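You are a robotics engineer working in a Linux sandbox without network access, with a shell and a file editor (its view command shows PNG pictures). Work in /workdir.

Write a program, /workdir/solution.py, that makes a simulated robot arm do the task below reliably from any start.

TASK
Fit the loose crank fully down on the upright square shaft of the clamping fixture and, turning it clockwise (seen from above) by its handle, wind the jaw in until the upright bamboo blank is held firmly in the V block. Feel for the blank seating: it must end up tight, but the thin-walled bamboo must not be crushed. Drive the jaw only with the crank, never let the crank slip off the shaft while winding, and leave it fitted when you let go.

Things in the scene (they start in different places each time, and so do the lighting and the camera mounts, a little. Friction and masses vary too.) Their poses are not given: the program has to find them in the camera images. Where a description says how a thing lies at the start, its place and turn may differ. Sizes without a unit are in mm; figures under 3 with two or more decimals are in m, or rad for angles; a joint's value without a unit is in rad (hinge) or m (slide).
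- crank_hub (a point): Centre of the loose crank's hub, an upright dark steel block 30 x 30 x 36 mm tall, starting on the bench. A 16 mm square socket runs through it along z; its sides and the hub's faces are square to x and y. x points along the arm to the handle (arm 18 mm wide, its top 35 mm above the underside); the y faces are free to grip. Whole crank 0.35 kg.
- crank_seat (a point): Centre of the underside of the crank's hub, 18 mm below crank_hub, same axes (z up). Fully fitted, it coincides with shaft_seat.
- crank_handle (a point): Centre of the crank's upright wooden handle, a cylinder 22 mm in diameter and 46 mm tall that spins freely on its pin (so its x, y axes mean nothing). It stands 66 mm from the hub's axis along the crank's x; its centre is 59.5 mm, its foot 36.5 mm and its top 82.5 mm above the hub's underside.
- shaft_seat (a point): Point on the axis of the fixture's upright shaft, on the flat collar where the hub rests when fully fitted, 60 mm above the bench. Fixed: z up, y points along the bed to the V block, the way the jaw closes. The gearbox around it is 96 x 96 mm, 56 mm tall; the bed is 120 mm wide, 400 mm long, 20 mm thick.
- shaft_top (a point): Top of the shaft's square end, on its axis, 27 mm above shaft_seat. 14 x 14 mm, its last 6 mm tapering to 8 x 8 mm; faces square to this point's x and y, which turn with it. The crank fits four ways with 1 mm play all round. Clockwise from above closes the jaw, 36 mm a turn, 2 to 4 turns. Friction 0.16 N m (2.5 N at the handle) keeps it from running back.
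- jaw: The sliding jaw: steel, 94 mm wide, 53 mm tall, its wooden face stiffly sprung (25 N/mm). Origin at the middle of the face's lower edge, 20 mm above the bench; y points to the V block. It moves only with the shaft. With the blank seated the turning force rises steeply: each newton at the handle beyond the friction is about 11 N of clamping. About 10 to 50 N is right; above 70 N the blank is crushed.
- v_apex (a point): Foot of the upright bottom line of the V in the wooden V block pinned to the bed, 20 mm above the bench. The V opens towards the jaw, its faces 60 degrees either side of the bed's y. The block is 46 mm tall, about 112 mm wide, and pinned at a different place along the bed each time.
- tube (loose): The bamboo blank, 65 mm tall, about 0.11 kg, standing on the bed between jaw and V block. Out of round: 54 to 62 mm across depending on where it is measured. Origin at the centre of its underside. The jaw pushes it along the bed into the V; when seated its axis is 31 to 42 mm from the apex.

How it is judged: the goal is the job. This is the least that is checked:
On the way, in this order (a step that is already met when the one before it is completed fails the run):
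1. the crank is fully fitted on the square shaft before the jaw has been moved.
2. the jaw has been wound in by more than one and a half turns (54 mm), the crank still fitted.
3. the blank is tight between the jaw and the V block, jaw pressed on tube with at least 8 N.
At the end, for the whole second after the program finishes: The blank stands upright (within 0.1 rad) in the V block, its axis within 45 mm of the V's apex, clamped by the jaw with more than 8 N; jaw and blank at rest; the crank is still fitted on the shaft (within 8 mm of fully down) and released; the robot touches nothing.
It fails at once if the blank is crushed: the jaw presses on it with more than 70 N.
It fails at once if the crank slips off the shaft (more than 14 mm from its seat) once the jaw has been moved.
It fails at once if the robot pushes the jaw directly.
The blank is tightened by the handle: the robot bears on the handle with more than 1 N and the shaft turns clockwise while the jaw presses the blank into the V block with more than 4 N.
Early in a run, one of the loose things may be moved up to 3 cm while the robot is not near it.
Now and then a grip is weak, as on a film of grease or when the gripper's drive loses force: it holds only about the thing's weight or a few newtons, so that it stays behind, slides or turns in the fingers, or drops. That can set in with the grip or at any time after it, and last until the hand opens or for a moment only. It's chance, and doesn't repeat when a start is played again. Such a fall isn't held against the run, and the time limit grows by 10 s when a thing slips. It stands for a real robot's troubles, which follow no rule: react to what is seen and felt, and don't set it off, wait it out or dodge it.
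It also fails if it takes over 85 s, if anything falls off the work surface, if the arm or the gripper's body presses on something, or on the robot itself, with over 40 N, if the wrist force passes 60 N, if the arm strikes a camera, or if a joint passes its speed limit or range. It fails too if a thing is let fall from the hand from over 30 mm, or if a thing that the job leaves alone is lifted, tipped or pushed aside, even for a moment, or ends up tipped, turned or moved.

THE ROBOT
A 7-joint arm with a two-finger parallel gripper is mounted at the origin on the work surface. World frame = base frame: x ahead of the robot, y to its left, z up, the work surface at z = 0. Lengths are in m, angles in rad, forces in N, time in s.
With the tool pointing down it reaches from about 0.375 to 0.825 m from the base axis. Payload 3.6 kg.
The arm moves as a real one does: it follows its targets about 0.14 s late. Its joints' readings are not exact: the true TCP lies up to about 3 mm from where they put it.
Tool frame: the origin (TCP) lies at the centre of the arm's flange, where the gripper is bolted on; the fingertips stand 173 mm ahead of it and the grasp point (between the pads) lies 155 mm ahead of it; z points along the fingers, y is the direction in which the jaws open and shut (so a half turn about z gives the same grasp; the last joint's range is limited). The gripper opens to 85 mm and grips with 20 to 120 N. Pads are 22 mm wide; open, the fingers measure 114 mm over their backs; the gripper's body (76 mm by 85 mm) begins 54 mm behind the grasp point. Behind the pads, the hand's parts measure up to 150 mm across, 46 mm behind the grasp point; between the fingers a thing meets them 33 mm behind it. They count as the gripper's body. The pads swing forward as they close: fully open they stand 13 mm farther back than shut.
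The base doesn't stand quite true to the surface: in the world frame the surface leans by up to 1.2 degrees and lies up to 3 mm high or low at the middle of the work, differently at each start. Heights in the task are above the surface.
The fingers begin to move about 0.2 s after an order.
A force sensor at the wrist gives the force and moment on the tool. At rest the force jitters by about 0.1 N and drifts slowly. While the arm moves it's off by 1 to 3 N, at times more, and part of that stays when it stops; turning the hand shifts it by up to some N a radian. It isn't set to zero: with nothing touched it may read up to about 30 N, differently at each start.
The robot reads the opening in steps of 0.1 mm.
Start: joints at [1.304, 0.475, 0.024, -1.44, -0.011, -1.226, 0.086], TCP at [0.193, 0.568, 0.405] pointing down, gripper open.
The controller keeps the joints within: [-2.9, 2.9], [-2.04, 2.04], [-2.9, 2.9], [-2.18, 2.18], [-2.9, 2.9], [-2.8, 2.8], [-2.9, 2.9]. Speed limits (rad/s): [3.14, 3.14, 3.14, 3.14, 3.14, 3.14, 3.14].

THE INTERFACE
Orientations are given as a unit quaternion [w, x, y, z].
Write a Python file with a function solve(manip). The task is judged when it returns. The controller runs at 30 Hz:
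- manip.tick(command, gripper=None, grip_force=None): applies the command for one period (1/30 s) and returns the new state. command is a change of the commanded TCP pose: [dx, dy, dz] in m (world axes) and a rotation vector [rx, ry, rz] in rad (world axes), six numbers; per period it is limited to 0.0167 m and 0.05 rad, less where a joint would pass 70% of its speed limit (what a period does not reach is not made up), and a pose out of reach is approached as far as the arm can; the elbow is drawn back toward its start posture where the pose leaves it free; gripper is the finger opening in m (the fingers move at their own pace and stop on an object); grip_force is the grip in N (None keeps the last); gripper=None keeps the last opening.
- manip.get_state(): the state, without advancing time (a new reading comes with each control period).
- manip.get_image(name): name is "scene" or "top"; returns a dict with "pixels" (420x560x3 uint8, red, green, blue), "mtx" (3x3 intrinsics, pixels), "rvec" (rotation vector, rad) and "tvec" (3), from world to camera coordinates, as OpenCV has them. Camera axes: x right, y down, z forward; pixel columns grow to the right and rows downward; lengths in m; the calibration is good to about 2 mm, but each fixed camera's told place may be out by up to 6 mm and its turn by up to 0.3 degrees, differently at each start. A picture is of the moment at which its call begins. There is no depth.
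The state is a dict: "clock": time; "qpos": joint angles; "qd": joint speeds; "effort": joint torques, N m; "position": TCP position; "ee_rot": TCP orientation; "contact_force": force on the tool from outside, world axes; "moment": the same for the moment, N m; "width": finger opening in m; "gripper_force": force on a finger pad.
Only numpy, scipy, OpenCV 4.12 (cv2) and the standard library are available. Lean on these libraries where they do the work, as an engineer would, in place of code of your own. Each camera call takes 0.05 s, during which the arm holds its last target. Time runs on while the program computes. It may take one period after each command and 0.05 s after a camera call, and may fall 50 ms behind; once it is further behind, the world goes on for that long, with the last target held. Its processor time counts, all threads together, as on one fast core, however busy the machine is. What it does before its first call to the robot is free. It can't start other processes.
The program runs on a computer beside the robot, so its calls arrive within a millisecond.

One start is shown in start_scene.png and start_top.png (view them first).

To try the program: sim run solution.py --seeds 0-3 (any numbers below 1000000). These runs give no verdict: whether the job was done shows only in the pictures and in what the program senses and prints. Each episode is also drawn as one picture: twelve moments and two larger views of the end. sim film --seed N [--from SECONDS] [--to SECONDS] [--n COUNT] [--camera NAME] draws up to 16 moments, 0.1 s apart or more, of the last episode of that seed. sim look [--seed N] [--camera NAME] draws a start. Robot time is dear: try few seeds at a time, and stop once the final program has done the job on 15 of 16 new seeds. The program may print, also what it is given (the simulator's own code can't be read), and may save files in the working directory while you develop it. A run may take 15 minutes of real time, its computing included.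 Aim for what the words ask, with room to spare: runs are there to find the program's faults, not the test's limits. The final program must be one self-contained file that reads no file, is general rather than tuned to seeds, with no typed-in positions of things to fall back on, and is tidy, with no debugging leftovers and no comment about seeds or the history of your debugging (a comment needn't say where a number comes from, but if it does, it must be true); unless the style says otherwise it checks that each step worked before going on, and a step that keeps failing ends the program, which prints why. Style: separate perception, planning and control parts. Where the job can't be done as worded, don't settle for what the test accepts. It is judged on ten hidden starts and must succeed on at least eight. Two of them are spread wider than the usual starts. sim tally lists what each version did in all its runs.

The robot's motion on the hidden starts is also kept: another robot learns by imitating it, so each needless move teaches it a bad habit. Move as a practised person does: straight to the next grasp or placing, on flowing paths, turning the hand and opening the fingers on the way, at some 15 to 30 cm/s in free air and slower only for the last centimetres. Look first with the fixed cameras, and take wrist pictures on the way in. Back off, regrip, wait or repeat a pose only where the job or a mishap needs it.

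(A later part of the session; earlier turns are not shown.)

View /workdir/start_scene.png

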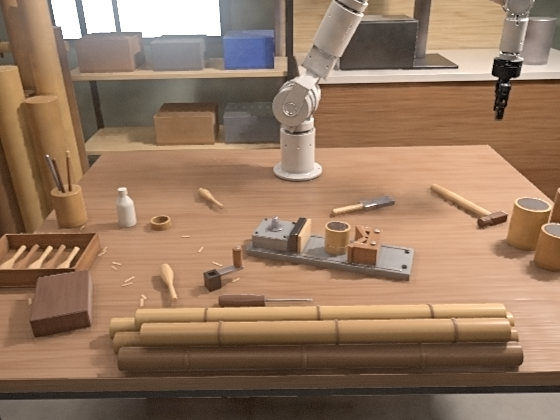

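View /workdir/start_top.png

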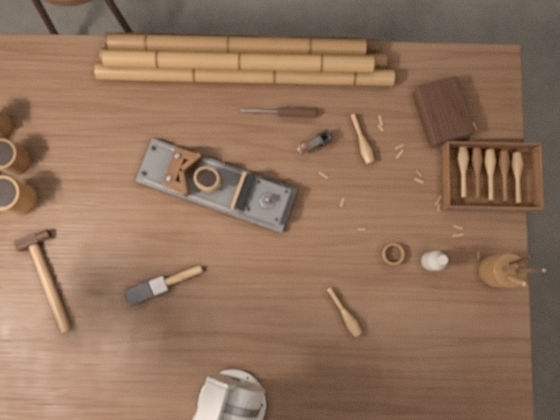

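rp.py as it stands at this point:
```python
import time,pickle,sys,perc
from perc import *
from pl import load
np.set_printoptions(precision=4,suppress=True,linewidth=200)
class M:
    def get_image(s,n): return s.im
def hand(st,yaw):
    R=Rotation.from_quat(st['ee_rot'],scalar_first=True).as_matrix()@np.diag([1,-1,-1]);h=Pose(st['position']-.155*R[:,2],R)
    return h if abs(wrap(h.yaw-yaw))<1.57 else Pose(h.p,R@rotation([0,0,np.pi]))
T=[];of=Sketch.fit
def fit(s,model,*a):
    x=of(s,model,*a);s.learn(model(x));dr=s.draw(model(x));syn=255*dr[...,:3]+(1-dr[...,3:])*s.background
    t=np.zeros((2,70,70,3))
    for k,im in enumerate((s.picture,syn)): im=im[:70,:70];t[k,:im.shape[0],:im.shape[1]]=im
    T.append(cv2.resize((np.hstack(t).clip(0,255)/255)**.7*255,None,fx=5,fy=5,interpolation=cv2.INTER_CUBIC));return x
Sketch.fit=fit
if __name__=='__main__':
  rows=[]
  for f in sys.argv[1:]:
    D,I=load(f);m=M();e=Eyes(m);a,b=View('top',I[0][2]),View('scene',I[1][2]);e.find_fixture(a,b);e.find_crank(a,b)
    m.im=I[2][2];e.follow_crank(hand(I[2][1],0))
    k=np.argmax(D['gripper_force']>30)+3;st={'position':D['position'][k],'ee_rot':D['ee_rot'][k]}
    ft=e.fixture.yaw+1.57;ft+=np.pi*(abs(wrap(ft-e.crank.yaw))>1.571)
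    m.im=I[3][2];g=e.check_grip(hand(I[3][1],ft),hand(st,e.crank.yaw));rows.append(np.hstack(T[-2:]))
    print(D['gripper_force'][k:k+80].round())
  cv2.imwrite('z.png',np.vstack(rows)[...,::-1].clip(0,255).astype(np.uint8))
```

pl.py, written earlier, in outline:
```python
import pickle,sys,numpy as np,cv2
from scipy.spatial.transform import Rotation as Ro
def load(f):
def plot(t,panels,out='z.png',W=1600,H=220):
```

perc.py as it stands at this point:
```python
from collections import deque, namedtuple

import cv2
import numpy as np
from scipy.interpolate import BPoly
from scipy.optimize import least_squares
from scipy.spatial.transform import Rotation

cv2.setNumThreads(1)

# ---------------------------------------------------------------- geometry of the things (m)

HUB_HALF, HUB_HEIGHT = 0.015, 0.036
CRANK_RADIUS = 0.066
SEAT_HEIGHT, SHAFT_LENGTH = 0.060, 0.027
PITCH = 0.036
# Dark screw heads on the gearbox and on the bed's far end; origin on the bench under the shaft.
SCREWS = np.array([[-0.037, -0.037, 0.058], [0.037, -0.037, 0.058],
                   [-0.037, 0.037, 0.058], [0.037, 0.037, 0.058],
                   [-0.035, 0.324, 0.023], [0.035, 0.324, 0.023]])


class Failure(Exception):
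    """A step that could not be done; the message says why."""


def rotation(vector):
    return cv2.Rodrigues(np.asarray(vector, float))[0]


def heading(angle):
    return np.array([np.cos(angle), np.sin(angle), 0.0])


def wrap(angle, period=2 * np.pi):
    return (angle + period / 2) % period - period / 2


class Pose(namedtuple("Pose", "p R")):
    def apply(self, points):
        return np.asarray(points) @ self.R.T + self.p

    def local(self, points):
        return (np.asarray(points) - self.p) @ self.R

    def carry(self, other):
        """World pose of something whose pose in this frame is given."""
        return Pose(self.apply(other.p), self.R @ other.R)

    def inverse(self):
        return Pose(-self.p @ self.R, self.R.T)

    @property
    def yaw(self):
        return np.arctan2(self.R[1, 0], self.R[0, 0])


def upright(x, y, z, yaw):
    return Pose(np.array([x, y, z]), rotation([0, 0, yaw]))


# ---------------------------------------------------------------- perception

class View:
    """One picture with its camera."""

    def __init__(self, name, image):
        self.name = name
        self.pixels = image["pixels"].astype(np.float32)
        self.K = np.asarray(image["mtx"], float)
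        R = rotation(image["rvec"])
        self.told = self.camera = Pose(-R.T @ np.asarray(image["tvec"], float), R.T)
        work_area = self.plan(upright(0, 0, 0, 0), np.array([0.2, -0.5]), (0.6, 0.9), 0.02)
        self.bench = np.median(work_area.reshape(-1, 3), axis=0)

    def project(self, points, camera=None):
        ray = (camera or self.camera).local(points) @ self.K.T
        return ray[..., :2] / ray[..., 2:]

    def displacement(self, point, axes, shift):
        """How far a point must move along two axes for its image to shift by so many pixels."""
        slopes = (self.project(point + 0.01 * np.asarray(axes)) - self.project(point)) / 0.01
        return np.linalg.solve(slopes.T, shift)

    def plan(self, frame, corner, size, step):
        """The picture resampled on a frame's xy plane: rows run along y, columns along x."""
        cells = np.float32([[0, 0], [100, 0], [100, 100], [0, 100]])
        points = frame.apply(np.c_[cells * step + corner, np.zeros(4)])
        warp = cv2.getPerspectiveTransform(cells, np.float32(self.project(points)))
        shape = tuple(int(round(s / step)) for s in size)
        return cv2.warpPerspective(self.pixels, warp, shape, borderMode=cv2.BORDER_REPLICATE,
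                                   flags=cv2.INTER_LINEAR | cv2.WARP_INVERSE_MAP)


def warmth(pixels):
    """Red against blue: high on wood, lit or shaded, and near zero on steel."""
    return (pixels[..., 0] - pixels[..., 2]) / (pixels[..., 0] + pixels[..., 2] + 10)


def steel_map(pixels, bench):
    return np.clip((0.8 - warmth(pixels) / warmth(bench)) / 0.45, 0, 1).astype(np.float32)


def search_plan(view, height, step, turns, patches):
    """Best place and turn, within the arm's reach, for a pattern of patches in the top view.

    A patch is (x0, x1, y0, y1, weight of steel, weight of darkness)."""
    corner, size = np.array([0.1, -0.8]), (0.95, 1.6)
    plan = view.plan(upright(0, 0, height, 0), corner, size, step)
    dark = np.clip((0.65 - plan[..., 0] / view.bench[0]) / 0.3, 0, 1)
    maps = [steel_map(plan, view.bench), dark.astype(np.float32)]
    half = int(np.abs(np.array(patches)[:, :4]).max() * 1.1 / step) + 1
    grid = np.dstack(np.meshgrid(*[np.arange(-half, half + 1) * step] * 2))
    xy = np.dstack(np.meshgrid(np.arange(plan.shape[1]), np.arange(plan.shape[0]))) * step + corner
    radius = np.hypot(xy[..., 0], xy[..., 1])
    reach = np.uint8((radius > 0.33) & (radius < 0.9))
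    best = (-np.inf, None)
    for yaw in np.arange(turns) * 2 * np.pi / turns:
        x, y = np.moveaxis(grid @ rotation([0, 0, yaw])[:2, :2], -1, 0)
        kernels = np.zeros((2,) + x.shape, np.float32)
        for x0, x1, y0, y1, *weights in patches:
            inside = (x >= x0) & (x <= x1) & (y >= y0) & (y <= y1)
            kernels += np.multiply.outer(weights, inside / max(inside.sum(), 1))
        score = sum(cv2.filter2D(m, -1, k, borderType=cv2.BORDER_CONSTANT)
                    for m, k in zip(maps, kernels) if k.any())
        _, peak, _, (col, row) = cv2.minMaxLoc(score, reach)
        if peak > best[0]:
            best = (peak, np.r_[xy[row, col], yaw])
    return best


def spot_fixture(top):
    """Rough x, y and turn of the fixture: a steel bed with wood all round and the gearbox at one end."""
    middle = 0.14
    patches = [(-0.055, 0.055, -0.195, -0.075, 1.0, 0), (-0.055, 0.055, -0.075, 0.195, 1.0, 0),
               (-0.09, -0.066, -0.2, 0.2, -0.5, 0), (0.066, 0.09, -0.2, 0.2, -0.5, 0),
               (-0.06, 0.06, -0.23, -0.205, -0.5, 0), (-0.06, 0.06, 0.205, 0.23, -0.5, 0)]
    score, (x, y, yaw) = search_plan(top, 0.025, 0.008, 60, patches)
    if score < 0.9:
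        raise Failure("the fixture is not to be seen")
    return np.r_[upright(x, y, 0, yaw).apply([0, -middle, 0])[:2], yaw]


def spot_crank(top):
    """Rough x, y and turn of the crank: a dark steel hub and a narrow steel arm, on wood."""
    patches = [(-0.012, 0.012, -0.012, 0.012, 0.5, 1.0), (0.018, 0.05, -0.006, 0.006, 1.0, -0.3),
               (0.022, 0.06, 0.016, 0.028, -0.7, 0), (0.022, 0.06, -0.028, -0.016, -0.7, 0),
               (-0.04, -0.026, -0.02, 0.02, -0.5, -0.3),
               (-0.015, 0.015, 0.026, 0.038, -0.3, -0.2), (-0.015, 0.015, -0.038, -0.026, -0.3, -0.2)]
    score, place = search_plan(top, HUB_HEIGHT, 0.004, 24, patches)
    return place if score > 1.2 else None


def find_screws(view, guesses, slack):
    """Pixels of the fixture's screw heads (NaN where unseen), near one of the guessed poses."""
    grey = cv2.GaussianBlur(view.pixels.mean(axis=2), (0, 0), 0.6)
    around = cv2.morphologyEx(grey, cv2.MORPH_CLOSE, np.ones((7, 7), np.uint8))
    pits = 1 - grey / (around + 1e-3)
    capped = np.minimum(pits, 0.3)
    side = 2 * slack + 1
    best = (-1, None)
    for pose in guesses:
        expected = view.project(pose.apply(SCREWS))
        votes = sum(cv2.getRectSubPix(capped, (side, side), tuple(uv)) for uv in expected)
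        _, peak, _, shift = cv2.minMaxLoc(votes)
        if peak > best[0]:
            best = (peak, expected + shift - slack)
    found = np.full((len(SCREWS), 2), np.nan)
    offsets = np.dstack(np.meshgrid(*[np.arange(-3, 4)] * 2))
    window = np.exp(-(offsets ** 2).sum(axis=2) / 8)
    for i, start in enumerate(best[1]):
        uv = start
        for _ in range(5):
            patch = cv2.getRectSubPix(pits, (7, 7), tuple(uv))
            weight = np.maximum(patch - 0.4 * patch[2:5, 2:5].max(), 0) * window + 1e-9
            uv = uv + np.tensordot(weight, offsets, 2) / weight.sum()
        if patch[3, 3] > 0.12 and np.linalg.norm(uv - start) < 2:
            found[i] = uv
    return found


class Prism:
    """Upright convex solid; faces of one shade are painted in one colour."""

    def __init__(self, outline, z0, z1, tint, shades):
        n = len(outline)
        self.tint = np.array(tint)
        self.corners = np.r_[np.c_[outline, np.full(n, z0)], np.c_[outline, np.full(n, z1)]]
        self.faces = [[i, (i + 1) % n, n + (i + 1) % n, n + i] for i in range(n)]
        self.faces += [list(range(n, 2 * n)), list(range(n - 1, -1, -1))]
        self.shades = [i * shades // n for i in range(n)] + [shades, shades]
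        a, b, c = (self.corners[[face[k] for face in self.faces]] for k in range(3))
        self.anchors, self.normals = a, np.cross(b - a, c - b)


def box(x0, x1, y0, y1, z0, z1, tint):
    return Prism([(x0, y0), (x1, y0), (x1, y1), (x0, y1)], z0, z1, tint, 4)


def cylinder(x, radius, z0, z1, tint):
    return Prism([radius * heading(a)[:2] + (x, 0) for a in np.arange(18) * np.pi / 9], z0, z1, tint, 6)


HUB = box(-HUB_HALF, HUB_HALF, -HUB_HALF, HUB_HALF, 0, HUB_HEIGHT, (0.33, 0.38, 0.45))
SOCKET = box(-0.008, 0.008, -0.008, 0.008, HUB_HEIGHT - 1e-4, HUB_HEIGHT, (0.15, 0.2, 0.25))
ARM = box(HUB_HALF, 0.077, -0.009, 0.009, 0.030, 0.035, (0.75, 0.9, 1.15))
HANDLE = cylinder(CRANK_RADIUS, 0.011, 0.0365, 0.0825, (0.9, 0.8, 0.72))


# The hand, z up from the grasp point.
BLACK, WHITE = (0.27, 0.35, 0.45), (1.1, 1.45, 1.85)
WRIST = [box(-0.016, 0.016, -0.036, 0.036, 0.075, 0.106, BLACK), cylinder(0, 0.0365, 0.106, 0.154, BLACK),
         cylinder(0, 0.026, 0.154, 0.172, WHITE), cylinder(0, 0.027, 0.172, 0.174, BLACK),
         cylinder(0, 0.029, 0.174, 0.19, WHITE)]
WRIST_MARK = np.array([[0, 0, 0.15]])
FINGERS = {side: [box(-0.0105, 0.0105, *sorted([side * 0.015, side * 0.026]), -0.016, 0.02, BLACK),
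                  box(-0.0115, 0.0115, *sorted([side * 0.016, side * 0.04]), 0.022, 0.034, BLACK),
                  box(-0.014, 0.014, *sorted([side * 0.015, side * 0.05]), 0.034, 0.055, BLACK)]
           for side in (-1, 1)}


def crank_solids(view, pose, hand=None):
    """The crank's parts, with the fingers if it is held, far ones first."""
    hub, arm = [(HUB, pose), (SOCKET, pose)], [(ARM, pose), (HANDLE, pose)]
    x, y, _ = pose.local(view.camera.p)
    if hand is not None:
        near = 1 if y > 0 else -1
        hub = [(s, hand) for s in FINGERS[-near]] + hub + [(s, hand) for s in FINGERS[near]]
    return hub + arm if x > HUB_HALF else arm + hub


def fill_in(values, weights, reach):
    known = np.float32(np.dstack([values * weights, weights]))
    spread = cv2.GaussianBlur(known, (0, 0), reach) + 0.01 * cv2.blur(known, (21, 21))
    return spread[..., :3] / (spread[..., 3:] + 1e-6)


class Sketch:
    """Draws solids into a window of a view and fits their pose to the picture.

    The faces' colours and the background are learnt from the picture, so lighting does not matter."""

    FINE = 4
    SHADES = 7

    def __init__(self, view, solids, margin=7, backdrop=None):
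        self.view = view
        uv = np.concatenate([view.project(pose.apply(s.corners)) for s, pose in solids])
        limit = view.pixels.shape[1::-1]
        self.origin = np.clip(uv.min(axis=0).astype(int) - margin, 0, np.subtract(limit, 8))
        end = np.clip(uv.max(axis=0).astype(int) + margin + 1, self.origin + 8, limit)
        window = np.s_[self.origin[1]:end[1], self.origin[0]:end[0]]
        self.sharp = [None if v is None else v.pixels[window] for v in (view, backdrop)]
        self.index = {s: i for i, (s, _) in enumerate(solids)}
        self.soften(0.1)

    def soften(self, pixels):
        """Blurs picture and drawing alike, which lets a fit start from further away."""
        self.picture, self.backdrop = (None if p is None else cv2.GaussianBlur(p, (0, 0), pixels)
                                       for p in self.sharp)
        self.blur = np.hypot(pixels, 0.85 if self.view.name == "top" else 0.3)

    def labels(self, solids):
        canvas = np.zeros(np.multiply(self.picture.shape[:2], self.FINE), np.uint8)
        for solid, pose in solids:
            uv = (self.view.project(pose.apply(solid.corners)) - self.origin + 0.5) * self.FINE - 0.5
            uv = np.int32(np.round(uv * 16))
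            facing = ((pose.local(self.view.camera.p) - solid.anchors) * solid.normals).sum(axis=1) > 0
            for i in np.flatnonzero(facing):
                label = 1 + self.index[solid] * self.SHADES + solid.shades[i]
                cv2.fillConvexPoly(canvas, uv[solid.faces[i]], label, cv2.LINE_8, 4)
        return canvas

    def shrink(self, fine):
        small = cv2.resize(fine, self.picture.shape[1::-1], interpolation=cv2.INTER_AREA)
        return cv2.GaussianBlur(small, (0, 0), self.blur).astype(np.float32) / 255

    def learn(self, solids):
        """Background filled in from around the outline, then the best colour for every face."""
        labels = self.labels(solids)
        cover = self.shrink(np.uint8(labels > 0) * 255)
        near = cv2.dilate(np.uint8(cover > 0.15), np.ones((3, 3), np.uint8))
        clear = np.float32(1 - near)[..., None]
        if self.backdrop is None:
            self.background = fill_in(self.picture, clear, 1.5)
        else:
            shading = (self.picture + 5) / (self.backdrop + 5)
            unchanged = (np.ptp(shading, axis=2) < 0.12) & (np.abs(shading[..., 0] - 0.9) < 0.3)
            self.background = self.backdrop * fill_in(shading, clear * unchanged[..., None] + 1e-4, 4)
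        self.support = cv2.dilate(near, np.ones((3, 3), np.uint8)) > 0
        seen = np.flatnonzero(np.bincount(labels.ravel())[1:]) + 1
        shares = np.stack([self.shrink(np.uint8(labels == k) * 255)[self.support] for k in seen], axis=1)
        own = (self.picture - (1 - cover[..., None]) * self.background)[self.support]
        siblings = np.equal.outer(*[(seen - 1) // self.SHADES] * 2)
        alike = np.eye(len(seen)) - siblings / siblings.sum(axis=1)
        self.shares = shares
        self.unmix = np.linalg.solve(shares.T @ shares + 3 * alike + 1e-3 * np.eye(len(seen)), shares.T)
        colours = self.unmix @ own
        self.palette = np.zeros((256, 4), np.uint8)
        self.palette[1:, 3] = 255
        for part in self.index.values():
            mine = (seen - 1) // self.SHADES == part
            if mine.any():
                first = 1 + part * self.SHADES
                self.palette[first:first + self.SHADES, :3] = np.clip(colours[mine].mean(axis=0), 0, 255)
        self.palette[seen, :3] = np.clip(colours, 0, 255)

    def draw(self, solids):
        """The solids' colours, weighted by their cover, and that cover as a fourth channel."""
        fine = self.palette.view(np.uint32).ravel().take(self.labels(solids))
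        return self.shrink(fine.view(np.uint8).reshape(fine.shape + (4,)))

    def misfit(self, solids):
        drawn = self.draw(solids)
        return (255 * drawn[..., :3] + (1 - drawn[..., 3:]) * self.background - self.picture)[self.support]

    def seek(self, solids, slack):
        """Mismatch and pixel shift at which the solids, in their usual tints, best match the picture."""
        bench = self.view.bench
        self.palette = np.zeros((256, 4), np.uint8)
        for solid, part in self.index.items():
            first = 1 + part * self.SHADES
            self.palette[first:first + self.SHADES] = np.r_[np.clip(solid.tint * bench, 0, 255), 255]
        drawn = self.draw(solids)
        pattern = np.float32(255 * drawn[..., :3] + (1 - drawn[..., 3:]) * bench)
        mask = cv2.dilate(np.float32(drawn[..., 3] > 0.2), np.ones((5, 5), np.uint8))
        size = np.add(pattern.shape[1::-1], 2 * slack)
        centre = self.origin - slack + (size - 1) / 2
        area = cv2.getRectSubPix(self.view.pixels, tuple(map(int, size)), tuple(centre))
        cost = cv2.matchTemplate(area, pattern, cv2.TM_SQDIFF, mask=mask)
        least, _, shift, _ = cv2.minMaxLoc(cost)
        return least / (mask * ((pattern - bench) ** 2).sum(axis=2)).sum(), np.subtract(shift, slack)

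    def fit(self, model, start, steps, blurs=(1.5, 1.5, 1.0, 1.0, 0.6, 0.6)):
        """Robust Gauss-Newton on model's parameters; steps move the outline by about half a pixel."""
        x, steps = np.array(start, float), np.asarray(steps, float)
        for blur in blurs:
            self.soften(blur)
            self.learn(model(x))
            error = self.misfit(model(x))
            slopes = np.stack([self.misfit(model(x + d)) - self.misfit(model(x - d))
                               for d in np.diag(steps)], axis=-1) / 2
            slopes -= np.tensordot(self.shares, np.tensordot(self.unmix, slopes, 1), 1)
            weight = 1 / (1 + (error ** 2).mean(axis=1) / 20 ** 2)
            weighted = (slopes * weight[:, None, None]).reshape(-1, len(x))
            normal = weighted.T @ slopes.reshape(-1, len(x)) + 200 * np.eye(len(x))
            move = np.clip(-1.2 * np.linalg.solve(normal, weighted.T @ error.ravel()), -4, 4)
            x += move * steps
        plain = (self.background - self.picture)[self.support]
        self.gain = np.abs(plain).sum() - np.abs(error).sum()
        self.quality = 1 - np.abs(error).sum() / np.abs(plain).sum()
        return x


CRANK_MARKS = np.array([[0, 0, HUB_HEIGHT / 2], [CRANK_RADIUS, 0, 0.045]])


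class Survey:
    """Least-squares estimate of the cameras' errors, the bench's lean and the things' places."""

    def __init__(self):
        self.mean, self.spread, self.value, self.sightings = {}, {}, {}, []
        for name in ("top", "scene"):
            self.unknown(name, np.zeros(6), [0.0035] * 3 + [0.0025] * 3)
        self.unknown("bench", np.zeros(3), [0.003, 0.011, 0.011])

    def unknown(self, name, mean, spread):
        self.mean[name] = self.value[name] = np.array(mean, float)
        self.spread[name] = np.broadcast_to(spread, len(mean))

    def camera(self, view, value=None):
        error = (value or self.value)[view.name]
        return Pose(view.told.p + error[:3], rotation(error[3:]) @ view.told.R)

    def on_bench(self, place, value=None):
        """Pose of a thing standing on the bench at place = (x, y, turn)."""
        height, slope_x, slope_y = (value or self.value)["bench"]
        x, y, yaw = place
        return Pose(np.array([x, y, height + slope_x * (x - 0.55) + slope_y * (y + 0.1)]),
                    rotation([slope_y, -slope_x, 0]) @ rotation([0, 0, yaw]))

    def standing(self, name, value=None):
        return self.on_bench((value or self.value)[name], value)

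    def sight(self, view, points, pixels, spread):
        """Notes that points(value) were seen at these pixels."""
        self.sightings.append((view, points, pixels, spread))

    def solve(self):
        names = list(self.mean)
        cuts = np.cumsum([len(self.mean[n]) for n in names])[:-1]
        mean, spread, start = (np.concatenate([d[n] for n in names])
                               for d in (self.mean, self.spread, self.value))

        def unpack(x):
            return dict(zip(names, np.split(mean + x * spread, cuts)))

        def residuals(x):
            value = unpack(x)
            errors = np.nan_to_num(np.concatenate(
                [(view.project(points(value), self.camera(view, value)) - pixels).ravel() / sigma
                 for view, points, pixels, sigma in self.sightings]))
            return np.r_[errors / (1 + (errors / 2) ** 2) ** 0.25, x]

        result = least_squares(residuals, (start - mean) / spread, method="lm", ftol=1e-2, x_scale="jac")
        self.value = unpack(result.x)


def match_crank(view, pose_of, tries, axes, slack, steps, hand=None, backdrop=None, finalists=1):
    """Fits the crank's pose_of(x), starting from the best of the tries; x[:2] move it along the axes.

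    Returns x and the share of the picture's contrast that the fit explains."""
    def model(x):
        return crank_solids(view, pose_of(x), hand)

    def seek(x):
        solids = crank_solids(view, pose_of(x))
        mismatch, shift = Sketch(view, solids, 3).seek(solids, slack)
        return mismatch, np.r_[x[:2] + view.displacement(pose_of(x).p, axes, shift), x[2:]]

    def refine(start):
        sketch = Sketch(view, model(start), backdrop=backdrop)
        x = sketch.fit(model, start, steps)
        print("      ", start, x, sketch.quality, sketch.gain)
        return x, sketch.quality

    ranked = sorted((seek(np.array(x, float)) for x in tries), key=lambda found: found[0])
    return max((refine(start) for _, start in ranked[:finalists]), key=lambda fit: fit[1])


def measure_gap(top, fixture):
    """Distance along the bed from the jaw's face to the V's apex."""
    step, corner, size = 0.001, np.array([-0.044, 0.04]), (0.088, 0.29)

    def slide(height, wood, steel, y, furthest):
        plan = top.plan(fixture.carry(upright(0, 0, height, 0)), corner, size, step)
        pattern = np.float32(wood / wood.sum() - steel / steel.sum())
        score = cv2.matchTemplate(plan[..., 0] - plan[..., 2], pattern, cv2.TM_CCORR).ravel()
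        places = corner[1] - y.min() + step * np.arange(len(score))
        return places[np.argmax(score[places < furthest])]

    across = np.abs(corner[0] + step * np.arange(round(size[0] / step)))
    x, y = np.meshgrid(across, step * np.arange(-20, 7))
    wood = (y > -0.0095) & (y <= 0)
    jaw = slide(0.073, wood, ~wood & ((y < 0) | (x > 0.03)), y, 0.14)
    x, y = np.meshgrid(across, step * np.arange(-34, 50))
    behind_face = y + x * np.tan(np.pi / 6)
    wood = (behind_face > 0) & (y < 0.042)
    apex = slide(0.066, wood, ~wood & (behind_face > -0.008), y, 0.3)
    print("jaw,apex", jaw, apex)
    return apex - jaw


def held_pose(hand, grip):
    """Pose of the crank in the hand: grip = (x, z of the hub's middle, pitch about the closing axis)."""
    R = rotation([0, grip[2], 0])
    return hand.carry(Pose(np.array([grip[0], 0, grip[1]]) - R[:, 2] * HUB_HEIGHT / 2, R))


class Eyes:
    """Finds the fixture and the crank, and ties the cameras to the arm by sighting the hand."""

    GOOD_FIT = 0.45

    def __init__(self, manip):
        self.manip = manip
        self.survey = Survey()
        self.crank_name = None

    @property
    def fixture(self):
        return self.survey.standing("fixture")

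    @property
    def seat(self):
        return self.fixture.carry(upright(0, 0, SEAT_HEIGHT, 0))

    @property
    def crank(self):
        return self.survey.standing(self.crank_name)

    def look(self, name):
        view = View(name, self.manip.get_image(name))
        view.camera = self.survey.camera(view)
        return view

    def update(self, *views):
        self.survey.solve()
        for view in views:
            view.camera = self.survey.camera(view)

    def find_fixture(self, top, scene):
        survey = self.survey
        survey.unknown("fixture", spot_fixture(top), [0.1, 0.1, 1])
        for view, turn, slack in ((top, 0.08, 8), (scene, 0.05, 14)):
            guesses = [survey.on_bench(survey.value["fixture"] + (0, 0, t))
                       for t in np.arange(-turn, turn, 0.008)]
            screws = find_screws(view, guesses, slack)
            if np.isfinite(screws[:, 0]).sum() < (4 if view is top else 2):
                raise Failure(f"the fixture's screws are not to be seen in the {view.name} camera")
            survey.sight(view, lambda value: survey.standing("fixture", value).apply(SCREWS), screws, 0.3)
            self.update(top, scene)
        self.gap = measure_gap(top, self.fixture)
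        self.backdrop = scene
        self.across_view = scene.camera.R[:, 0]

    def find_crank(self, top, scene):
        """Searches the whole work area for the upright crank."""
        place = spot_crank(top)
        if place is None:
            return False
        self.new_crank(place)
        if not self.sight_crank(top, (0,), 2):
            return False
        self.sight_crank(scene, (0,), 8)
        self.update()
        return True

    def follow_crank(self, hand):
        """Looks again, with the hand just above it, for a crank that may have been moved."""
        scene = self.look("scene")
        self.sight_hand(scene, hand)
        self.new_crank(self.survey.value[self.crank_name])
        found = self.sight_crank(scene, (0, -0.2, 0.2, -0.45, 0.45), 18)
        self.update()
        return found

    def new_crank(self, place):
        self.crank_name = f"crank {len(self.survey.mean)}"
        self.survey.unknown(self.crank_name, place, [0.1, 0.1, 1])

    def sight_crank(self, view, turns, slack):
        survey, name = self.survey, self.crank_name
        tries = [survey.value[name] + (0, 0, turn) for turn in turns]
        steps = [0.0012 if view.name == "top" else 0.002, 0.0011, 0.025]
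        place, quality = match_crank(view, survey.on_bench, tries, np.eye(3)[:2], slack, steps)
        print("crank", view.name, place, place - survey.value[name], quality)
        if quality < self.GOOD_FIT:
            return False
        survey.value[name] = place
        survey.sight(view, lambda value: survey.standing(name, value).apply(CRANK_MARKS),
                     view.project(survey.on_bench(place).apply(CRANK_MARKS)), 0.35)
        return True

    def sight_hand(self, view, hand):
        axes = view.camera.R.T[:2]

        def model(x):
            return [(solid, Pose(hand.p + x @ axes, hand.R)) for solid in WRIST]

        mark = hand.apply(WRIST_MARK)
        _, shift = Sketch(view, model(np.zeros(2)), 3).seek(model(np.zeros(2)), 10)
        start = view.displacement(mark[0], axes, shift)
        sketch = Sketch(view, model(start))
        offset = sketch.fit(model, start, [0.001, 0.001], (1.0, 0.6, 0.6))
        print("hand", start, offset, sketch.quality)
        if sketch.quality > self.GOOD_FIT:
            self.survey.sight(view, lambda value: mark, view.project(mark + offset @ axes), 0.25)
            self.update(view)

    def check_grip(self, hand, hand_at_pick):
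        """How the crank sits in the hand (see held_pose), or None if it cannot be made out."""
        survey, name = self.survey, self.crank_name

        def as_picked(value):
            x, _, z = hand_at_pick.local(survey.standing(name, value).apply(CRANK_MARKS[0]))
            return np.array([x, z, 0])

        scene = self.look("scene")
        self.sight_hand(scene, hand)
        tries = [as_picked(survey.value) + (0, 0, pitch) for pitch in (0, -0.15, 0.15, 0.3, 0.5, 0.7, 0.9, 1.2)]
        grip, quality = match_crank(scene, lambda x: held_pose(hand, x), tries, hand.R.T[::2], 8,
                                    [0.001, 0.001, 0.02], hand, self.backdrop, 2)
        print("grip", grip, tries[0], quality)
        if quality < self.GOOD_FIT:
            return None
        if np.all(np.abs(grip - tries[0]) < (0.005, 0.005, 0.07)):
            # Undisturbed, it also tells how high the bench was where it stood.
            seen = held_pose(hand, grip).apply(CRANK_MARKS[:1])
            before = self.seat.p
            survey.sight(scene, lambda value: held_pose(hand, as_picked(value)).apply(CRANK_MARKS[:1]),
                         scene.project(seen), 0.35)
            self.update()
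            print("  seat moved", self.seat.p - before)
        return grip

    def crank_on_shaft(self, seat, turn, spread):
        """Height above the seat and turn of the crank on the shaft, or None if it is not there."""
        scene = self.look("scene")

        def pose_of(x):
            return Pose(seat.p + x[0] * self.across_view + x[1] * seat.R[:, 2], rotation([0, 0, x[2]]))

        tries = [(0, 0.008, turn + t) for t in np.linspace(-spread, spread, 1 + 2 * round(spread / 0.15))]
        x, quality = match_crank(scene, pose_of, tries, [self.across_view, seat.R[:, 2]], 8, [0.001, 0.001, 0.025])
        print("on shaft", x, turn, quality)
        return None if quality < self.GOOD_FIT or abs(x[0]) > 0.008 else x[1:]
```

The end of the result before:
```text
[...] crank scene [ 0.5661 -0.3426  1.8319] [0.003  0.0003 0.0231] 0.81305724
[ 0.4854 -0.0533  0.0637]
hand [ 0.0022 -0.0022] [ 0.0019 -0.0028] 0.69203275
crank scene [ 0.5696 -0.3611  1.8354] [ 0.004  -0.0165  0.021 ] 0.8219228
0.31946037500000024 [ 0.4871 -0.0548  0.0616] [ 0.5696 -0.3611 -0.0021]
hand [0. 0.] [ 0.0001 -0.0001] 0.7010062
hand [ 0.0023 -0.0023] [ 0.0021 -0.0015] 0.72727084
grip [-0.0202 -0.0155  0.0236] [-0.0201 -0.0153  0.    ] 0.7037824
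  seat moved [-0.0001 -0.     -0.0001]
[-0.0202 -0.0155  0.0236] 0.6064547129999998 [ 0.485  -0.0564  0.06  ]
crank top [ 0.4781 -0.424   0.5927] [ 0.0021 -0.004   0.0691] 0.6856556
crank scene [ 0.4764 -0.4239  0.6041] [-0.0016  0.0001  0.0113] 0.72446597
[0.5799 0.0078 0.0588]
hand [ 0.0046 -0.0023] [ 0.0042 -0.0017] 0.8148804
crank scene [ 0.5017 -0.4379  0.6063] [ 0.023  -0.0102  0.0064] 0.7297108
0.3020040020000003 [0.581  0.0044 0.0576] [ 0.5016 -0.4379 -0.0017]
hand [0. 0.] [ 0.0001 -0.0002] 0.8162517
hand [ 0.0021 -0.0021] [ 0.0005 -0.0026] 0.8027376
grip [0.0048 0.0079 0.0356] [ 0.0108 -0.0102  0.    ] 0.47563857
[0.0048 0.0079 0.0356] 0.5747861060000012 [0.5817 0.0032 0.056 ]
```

```bash
cd /workdir; python3 - <<'E'
s=open('perc.py').read()
a=s.index('def match_crank');b=s.index('def measure_gap')
s=s[:a]+'''def seek_crank(view, pose_of, tries, axes, slack):
    """The tries for the crank's pose_of(x), each slid to its best place, best first.

    x[:2] move the crank along the two axes."""
    def seek(x):
        solids = crank_solids(view, pose_of(x))
        mismatch, shift = Sketch(view, solids, 3).seek(solids, slack)
        return mismatch, np.r_[x[:2] + view.displacement(pose_of(x).p, axes, shift), x[2:]]

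    return [x for _, x in sorted((seek(np.array(x, float)) for x in tries), key=lambda found: found[0])]


def fit_crank(view, pose_of, starts, steps, hand=None, backdrop=None):
    """The best x for the crank's pose_of(x), and the share of the picture's contrast that it explains."""
    def model(x):
        return crank_solids(view, pose_of(x), hand)

    def refine(start):
        sketch = Sketch(view, model(start), backdrop=backdrop)
        return sketch.fit(model, start, steps), sketch.quality

    return max(map(refine, starts), key=lambda fit: fit[1])


'''+s[b:]
s=s.replace("        place, quality = match_crank(view, survey.on_bench, tries, np.eye(3)[:2], slack, steps)","        starts = seek_crank(view, survey.on_bench, tries, np.eye(3)[:2], slack)[:1]\n        place, quality = fit_crank(view, survey.on_bench, starts, steps)")
a=s.index("        tries = [as_picked");b=s.index('        print("grip"')
s=s[:a]+'''        tries = [as_picked(survey.value) + (0, 0, pitch) for pitch in (0, 0.2, 0.4, 0.6, 0.8, 1.0, 1.3)]
        pose_of = partial(held_pose, hand)
        starts = tries[:1] + seek_crank(scene, pose_of, tries, hand.R.T[::2], 8)[:1]
        grip, quality = fit_crank(scene, pose_of, starts, [0.001, 0.001, 0.02], hand, self.backdrop)
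'''+s[b:]
s=s.replace("        x, quality = match_crank(scene, pose_of, tries, [self.across_view, seat.R[:, 2]], 8, [0.001, 0.001, 0.025])","        starts = seek_crank(scene, pose_of, tries, [self.across_view, seat.R[:, 2]], 8)[:2]\n        x, quality = fit_crank(scene, pose_of, starts, [0.001, 0.001, 0.025])")
s=s.replace("namedtuple\n","namedtuple\nfrom functools import partial\n",1)
open('perc.py','w').write(s)
E
cat > short.py <<'E'
def _run(self):
    try:
        self.pick_crank(); self.fit_crank(self.carry_crank())
    except Failure as e:
        print('FAIL',e,self.arm.clock)
        if 'drop' in str(e):
            a=self.arm; a.halt(); a.follow(plan_path([a.goal,a.goal+.1*UP]));a.hold(15)
Job.run=_run
E
cat perc.py ctl.py short.py log.py > dev.py; sim run dev.py --seeds 2-13 | grep -v 'jaw,\|printed\|drawn\|crank top'
```

```text
seed 2: ran (10.82 s, 0.55 s of it while the program computed)
  peaks (forces smoothed over 0.04 s; joint_speed as a share of its limit): {'wrist_N': 14.61, 'joint_speed': 0.23}
    crank scene [ 0.4842 -0.3203  0.965 ] [ 0.0007  0.0026 -0.0331] 0.7594592
    hand [ 0.0024 -0.0024] [ 0.0028 -0.002 ] 0.61592484
    crank scene [ 0.4987 -0.314   0.968 ] [ 0.0154  0.0109 -0.0183] 0.75613993
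    picked 5.6417 0.02889 [ 0.3133  1.3338 11.6657  0.2126 -0.1153  0.0006]
    hand [ 0.     -0.0021] [ 0.0001 -0.0025] 0.71083486
    grip [-0.0068 -0.0102  0.0346] [-0.0019 -0.0087  0.    ] 0.7450187
      seat moved [-0.003  -0.0002 -0.0016]
    fit 7.4083 [-0.0021  0.0045 -0.0399  0.0333  0.003  -0.0013]
    pressed 9.4167 -4.1668892603319296e-05 [-0.0013  0.0001 -0.    ] [-3.2218 -0.0932  5.0145 -0.0411  0.6977 -0.0031]
    log bb1556
seed 3: ran (10.57 s, 0.54 s of it while the program computed)
  peaks (forces smoothed over 0.04 s; joint_speed as a share of its limit): {'wrist_N': 11.83, 'joint_speed': 0.41}
    crank scene [ 0.5568 -0.3534  2.8215] [-0.0006  0.0003  0.0221] 0.79978585
    hand [-0.     -0.0045] [-0.0004 -0.0039] 0.6308098
    crank scene [ 0.5802 -0.3611  2.607 ] [ 0.0201 -0.0084 -0.203 ] 0.7313419
    picked 5.8083 0.032805 [-0.7086  0.7361 11.7191  0.1258 -0.0291  0.0077]
    hand [0. 0.] [ 0.0002 -0.0001] 0.6968281
    grip [ 0.0015 -0.0082 -0.0488] [-0.0022 -0.008   0.    ] 0.7227299
      seat moved [-0.002  -0.0005 -0.0008]
    fit 7.4417 [-0.0011 -0.0035 -0.0407 -0.0486 -0.0085 -0.0008]
    pressed 9.175 0.021890701432040152 [-0.0016  0.0014  0.0219] [-1.5719  1.4302  5.2362  0.2923  0.3775 -0.0293]
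    FAIL stuck 9.175
    log 4d69ae
seed 4: ran (10.72 s, 0.56 s of it while the program computed)
  peaks (forces smoothed over 0.04 s; joint_speed as a share of its limit): {'wrist_N': 11.5, 'joint_speed': 0.2}
    crank scene [ 0.6009 -0.3362  0.778 ] [ 0.001   0.0009 -0.0381] 0.7484728
    hand [ 0.0022 -0.0022] [ 0.0013 -0.0017] 0.66553146
    crank scene [ 0.6194 -0.3462  0.7857] [ 0.0184 -0.0081 -0.0126] 0.76587427
    picked 5.775 0.029025 [ 0.1029  1.9752 11.6731  0.2288 -0.0656 -0.0069]
    hand [0. 0.] [ 0.0004 -0.0013] 0.6979174
    grip [-0.0038 -0.0087  0.0246] [-0.0028 -0.0088  0.    ] 0.6940068
      seat moved [-0.0004 -0.0001 -0.0002]
    fit 7.4417 [-0.0005  0.0008 -0.0402  0.0225 -0.0038 -0.0006]
    pressed 9.325 0.0007361602186513883 [ 0.0004 -0.0002  0.0007] [-0.5413 -0.487   6.6764 -0.1168  0.1953 -0.002 ]
    log 68e1c6
seed 5: ran (5.35 s, 0.41 s of it while the program computed)
  peaks (forces smoothed over 0.04 s; joint_speed as a share of its limit): {'wrist_N': 60.1, 'joint_speed': 0.24}
    crank scene [ 0.4341 -0.1878  0.0086] [ 0.0002 -0.003   0.0387] 0.6786834
    hand [ 0.     -0.0024] [-0.0002 -0.0031] 0.72506547
    crank scene [ 0.4772 -0.2146 -0.6165] [ 0.0402 -0.0288 -0.6056] 0.48416454
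    FAIL bump 5.1583
    log 1468ce
seed 6: ran (10.2 s, 0.5 s of it while the program computed)
  peaks (forces smoothed over 0.04 s; joint_speed as a share of its limit): {'wrist_N': 13.84, 'joint_speed': 0.33}
    crank scene [ 0.605  -0.3096  3.3602] [0.0012 0.0004 0.0203] 0.80515337
    hand [-0.0021 -0.0021] [-0.0018 -0.0031] 0.7698823
    crank scene [ 0.6299 -0.31    3.3591] [ 0.0235 -0.0023  0.0082] 0.80326456
    picked 5.7417 0.02889 [-1.6584  0.0062  8.9193 -0.077   0.3183  0.008 ]
    hand [ 0.     -0.0022] [ 0.0008 -0.0022] 0.79542375
    grip [ 0.0032 -0.0107  0.0258] [-0.0023 -0.0088  0.    ] 0.7394606
    fit 7.575 [-0.0014  0.0048 -0.0382 -0.0272 -0.005   0.    ]
    pressed 8.8 0.025885332351424747 [0.0006 0.0013 0.0259] [ 0.43    1.2248 12.4848  0.1061 -0.0093  0.0027]
    FAIL stuck 8.8
    log a1a009
seed 7: ran (10.97 s, 0.57 s of it while the program computed)
  peaks (forces smoothed over 0.04 s; joint_speed as a share of its limit): {'wrist_N': 12.51, 'joint_speed': 0.24}
    crank scene [ 0.4578 -0.3673  3.1987] [-0.0011 -0.0005  0.0013] 0.7836413
    hand [ 0.0023 -0.0047] [ 0.0026 -0.0038] 0.7258354
    crank scene [ 0.4471 -0.3767  3.1933] [-0.0139 -0.0074 -0.0049] 0.78283596
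    picked 5.7083 0.029025 [ 0.8164  1.4471 11.0621  0.1322 -0.0635 -0.0056]
    hand [ 0.     -0.0021] [ 0.0005 -0.0016] 0.69292974
    grip [-0.     -0.0091  0.0393] [-0.0018 -0.0083  0.    ] 0.683828
      seat moved [-0.001   0.     -0.0004]
    fit 7.6417 [ 0.0006  0.0019 -0.0402 -0.0359  0.0185 -0.0008]
    pressed 9.575 0.001311692362544442 [0.0003 0.0002 0.0013] [-1.5146  1.0769  8.6713  0.3687  0.1947 -0.0019]
    log 95a2bf
seed 8: ran (13.62 s, 0.53 s of it while the program computed)
  peaks (forces smoothed over 0.04 s; joint_speed as a share of its limit): {'wrist_N': 10.85, 'joint_speed': 0.23}
    crank scene [ 0.5008 -0.3453  2.098 ] [-0.0009  0.0028 -0.0162] 0.8088694
    hand [ 0.0024 -0.0047] [ 0.0012 -0.0044] 0.6583712
    crank scene [ 0.5171 -0.3445  2.1003] [ 0.0162  0.0033 -0.0101] 0.8026643
    picked 5.6583 0.029295 [ 0.2587 -0.2409  6.8867 -0.0264  0.1223  0.0004]
    hand [0.     0.0024] [0.0015 0.0014] 0.6608274
    grip [ 0.001  -0.0081 -0.2436] [-0.0011 -0.0075  0.    ] 0.6515591
    fit 8.125 [-0.0017 -0.0016 -0.0393 -0.1954 -0.1434  0.0011]
    pressed 12.225 0.00897605659577469 [-0.0011  0.0021  0.009 ] [ 0.2375 -0.6816 13.2078 -0.0966 -0.1076 -0.0671]
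    FAIL stuck 12.225
    log bc5794
seed 9: ran (10.01 s, 0.54 s of it while the program computed)
  peaks (forces smoothed over 0.04 s; joint_speed as a share of its limit): {'wrist_N': 10.67, 'joint_speed': 0.27}
    crank scene [ 0.3846 -0.353   3.507 ] [-0.0005  0.0003  0.0278] 0.8224639
    hand [0.0051 0.    ] [0.0043 0.0008] 0.69124377
    crank scene [ 0.4043 -0.3486  3.5008] [0.0191 0.0085 0.0084] 0.7586047
    picked 5.6583 0.02889 [ 0.1271  0.9825 10.7176  0.0768 -0.0556 -0.0012]
    hand [ 0.     -0.0024] [-0.0007 -0.0018] 0.65304255
    grip [ 0.0022 -0.0096  0.019 ] [-0.003  -0.0083  0.    ] 0.722409
    fit 7.2917 [ 0.0015  0.0044 -0.0391 -0.0203  0.0013 -0.0002]
    pressed 8.6083 0.024836135422916544 [-0.0002 -0.002   0.0248] [-0.2321 -1.1886 12.8392 -0.2778  0.0349 -0.0011]
    FAIL stuck 8.6083
    log 32e0df
seed 10: ran (10.58 s, 0.55 s of it while the program computed)
  peaks (forces smoothed over 0.04 s; joint_speed as a share of its limit): {'wrist_N': 24.34, 'joint_speed': 0.39}
    crank scene [ 0.4053 -0.3502  5.7638] [-0.0004 -0.0016 -0.0505] 0.75911736
    hand [0.0049 0.    ] [0.0048 0.0003] 0.7235078
    crank scene [ 0.4144 -0.3733  5.7948] [ 0.0064 -0.0199 -0.0033] 0.7132565
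    picked 5.7167 0.029025 [-0.0277  0.0731  3.9656  0.0743 -0.048  -0.0104]
    hand [ 0.     -0.0021] [ 0.0001 -0.0018] 0.7660564
    grip [-0.0081 -0.0108  0.022 ] [-0.002 -0.009  0.   ] 0.78508306
    fit 7.8167 [ 0.0016 -0.006  -0.0379 -0.0236 -0.0031 -0.0004]
    pressed 9.1833 0.02439562458885383 [ 0.0008 -0.0003  0.0244] [-0.242   0.4162 14.9481  0.2538  0.1437  0.    ]
    FAIL stuck 9.1833
    log c71c48
seed 11: ran (12.36 s, 0.59 s of it while the program computed)
  peaks (forces smoothed over 0.04 s; joint_speed as a share of its limit): {'wrist_N': 13.09, 'joint_speed': 0.22}
    crank scene [ 0.5248 -0.4529  1.7792] [-0.0013  0.0001 -0.0421] 0.7589576
    hand [-0.0023 -0.0068] [-0.0016 -0.0063] 0.7368891
    crank scene [ 0.5199 -0.4256  1.817 ] [-0.0086  0.0255  0.0045] 0.7380512
    picked 6.1583 0.029160000000000002 [-0.5714  0.0774  7.5802  0.0994  0.0382 -0.0018]
    hand [ 0.     -0.0022] [-0.0009 -0.0019] 0.74743235
    grip [-0.0036 -0.0048  0.0663] [-0.0018 -0.007   0.    ] 0.7158309
      seat moved [ 0.002  -0.      0.0006]
    fit 8.5917 [ 0.004   0.0013 -0.0432  0.0625  0.0071 -0.0005]
    pressed 10.9583 0.002167773878683235 [-0.0021 -0.0009  0.0022] [-0.8084 -0.6554  8.0501 -0.1448  0.1427 -0.0037]
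    log 2d6125
seed 12: ran (10.58 s, 0.55 s of it while the program computed)
  peaks (forces smoothed over 0.04 s; joint_speed as a share of its limit): {'wrist_N': 25.8, 'joint_speed': 0.49}
    crank scene [ 0.3717 -0.32    5.5555] [-0.0007 -0.0012 -0.0659] 0.7942369
    hand [0.0051 0.    ] [0.0047 0.0011] 0.71820176
    crank scene [ 0.3611 -0.3142  5.5345] [-0.0125  0.0096 -0.0715] 0.78176993
    picked 5.4917 0.029025 [-0.6072 -0.4795  9.3116  0.0855  0.0263  0.0437]
    hand [0. 0.] [0.0003 0.0005] 0.762817
    grip [-0.0051 -0.0082  0.0237] [-0.0026 -0.008   0.    ] 0.6730828
      seat moved [-0.0014 -0.0003 -0.0006]
    fit 7.1917 [-0.0017 -0.0036 -0.0401 -0.0232  0.0023 -0.0004]
    pressed 9.1833 0.0005988494667314714 [0.0006 0.0005 0.0006] [-2.6509  1.43   16.4888  0.5589  0.4949  0.0397]
    log cf828a
seed 13: ran (11.37 s, 0.54 s of it while the program computed)
  peaks (forces smoothed over 0.04 s; joint_speed as a share of its limit): {'wrist_N': 16.07, 'joint_speed': 0.36}
    crank scene [ 0.3724 -0.2582  4.8483] [ 0.0026  0.0015 -0.0171] 0.75752926
    hand [ 0.0026 -0.0026] [ 0.0042 -0.003 ] 0.7161296
    crank scene [ 0.3641 -0.2896  4.8379] [-0.0063 -0.0262 -0.0262] 0.78548175
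    picked 5.3583 0.029160000000000002 [ 0.2784 -0.2153 12.9701 -0.077   0.1438 -0.0329]
    hand [0. 0.] [-0.0008 -0.0004] 0.67629397
    grip [-0.0016 -0.0114  0.0483] [-0.0017 -0.0087  0.    ] 0.7244964
      seat moved [-0.0024  0.0004 -0.0009]
    fit 7.5917 [-0.0019  0.0017 -0.0375 -0.0453 -0.0136 -0.0003]
    pressed 9.975 -0.00047838550131480695 [-0.0022  0.0002 -0.0005] [-1.4649  0.8097  8.8521  0.1583  0.4788  0.0113]
    log 7fbc7f
12 run
```

```bash
cd /workdir; cat > names.py <<'E'
N=dict(enumerate('306813 7f53a3 bb1556 4d69ae 68e1c6 1468ce a1a009 95a2bf bc5794 32e0df c71c48 2d6125 cf828a 7fbc7f'.split()))
E
python3 -c "
from names import N;import shutil
for k,n in N.items(): shutil.copy(f'data/run_{n}.pkl',f'data/b{k}.pkl')"
cat > t13.py <<'E'
from rp import *
rows=[]
for s in (3,5,8):
    D,I=load(f'data/b{s}.pkl');m=M();e=Eyes(m);a,b=View('top',I[0][2]),View('scene',I[1][2]);e.find_fixture(a,b);e.find_crank(a,b);r=[T[-1]]
    m.im=I[2][2];e.follow_crank(hand(I[2][1],0));r.append(T[-1])
    if s==5:
        v=e.look('scene');u,w=v.project(b and e.survey.standing('crank 4').p).astype(int);r.append(np.hstack([cv2.resize(q.pixels[w-50:w+20,u-35:u+35],None,fx=5,fy=5,interpolation=cv2.INTER_CUBIC) for q in (b,v)]))
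    else:
        k=np.argmax(D['gripper_force']>30)+3;st={'position':D['position'][k],'ee_rot':D['ee_rot'][k]}
        ft=e.fixture.yaw+1.57;ft+=np.pi*(abs(wrap(ft-e.crank.yaw))>1.571)
        m.im=I[3][2];g=e.check_grip(hand(I[3][1],ft),hand(st,e.crank.yaw));r.append(T[-1])
        print(D['gripper_force'][k-5:k+80].round(),(D['width'][k-5:k+20]*1e3).round(1))
    rows.append(np.hstack(r))
cv2.imwrite('z.png',np.vstack(rows)[...,::-1].clip(0,255).astype(np.uint8))
E
export OMP_NUM_THREADS=1 OPENBLAS_NUM_THREADS=1; python3 t13.py
python3 - <<'E'
from pl import *
for s in range(14):
    D,I=load(f'data/b{s}.pkl');g=D['gripper_force'];k=np.argmax(g>30)+2
    print(s,g[k:k+100].min().round(), (g[k:k+100]<55).sum())
E
```

View /workdir/z.png

```text
jaw,apex 0.08 0.229
crank top [ 0.5574 -0.3537  2.7994] [ 0.0014 -0.0017 -0.0804] 0.7407687
crank scene [ 0.5568 -0.3534  2.8215] [-0.0006  0.0003  0.0221] 0.79978585
hand [-0.     -0.0045] [-0.0004 -0.0039] 0.6319246
crank scene [ 0.5802 -0.3611  2.6101] [ 0.0201 -0.0084 -0.1999] 0.7315078
hand [0. 0.] [ 0.0001 -0.0001] 0.6966969
grip [ 0.0015 -0.0082 -0.0482] [-0.0022 -0.008   0.    ] 0.722896
  seat moved [-0.002  -0.0005 -0.0008]
[ 0.  0. 32. 65. 65. 65. 65. 65. 65. 65. 65. 65. 65. 65. 65. 65. 65. 65. 65. 65. 65. 65. 65. 65. 65. 65. 65. 65. 65. 65. 65. 65. 65. 65. 65. 65. 65. 65. 65. 65. 65. 65. 65. 65. 65. 65. 65. 65. 65.
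 65. 65. 65. 65. 65. 65. 65. 65. 65. 65. 65. 65. 65. 65. 65. 65. 65. 65. 65. 65. 65. 65. 65. 65. 65. 65. 65. 65. 65. 65. 65. 65. 65. 65. 65. 65.] [43.7 38.7 34.  32.8 32.8 32.8 32.8 32.8 32.8 32.8 32.8 32.8 32.8 32.8 32.8 32.8 32.8 32.8 32.8 32.8 32.8 32.8 32.8 32.8 32.8]
jaw,apex 0.079 0.226
crank top [ 0.4339 -0.1848 -0.0301] [-0.0021  0.0032 -0.0301] 0.7510001
crank scene [ 0.4341 -0.1878  0.0086] [ 0.0002 -0.003   0.0387] 0.6786834
hand [ 0.     -0.0024] [-0.0002 -0.0031] 0.72506547
crank scene [ 0.4772 -0.2146 -0.6165] [ 0.0402 -0.0288 -0.6056] 0.48416454
jaw,apex 0.079 0.226
crank top [ 0.5017 -0.348   2.1143] [ 0.0017 -0.      0.0199] 0.67768514
crank scene [ 0.5008 -0.3453  2.098 ] [-0.0009  0.0028 -0.0162] 0.8088694
hand [ 0.0024 -0.0047] [ 0.0013 -0.0044] 0.6574569
crank scene [ 0.5171 -0.3445  2.099 ] [ 0.0162  0.0032 -0.0114] 0.80222154
hand [-0.      0.0024] [0.0015 0.0014] 0.66050696
grip [ 0.0008 -0.008  -0.2702] [-0.0012 -0.0075  0.    ] 0.65021527
[ 0.  0. 63. 70. 70. 70. 70. 70. 69. 69. 69. 69. 69. 69. 69. 69. 69. 69. 69. 69. 69. 69. 69. 69. 69. 69. 69. 69. 69. 69. 69. 69. 69. 69. 69. 69. 69. 69. 69. 69. 69. 69. 69. 69. 69. 69. 69. 69. 69.
 69. 69. 69. 69. 69. 69. 69. 69. 69. 69. 69. 69. 69. 69. 69. 69. 69. 69. 69. 69. 69. 69. 69. 69. 69. 69. 69. 69. 69. 69. 69. 69. 69. 69. 69. 69.] [38.7 33.8 29.3 29.3 29.3 29.3 29.3 29.3 29.3 29.3 29.3 29.3 29.3 29.3 29.3 29.3 29.3 29.3 29.3 29.3 29.3 29.3 29.3 29.3 29.3]
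0 32.0 3
1 73.0 0
2 71.0 0
3 65.0 0
4 72.0 0
5 0.0 100
6 73.0 0
7 71.0 0
8 69.0 0
9 72.0 0
10 68.0 0
11 70.0 0
12 69.0 0
13 38.0 1
```

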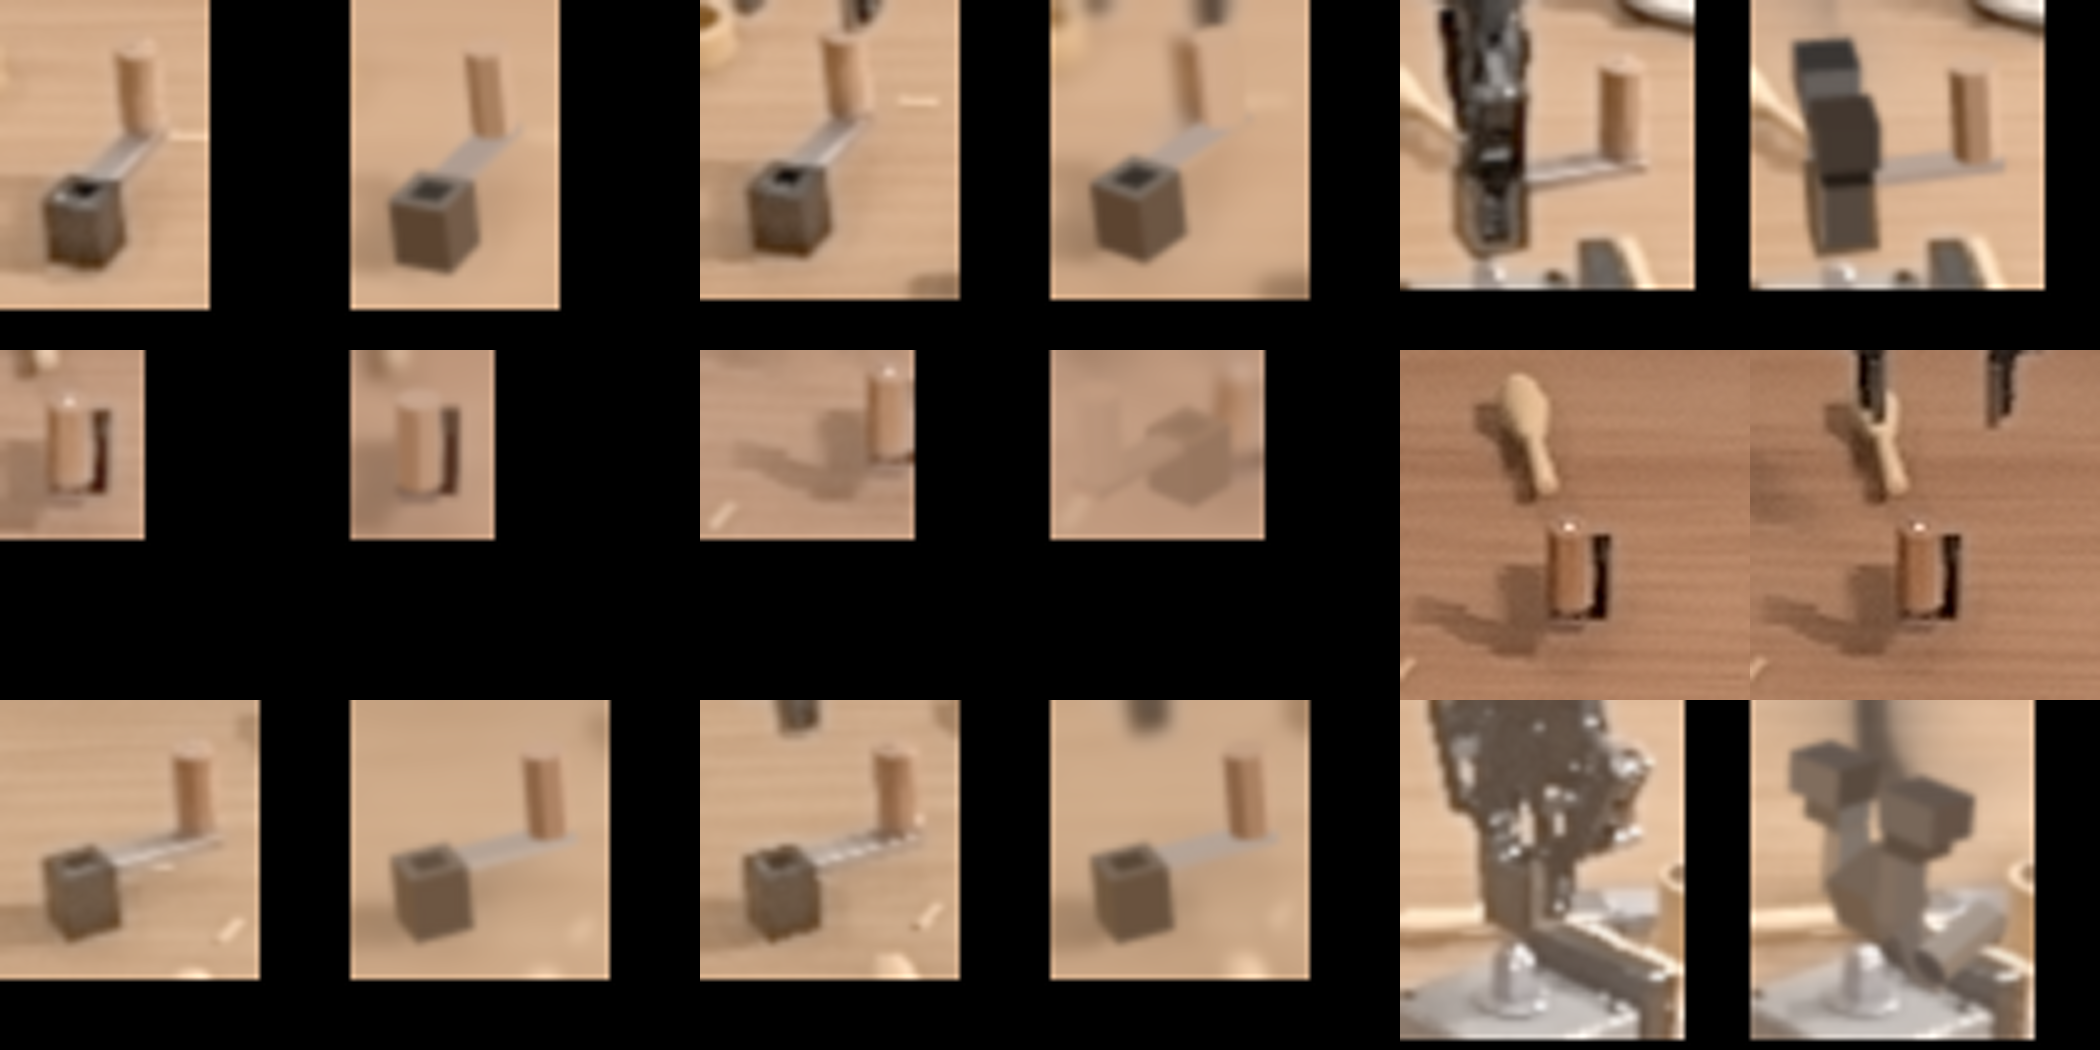

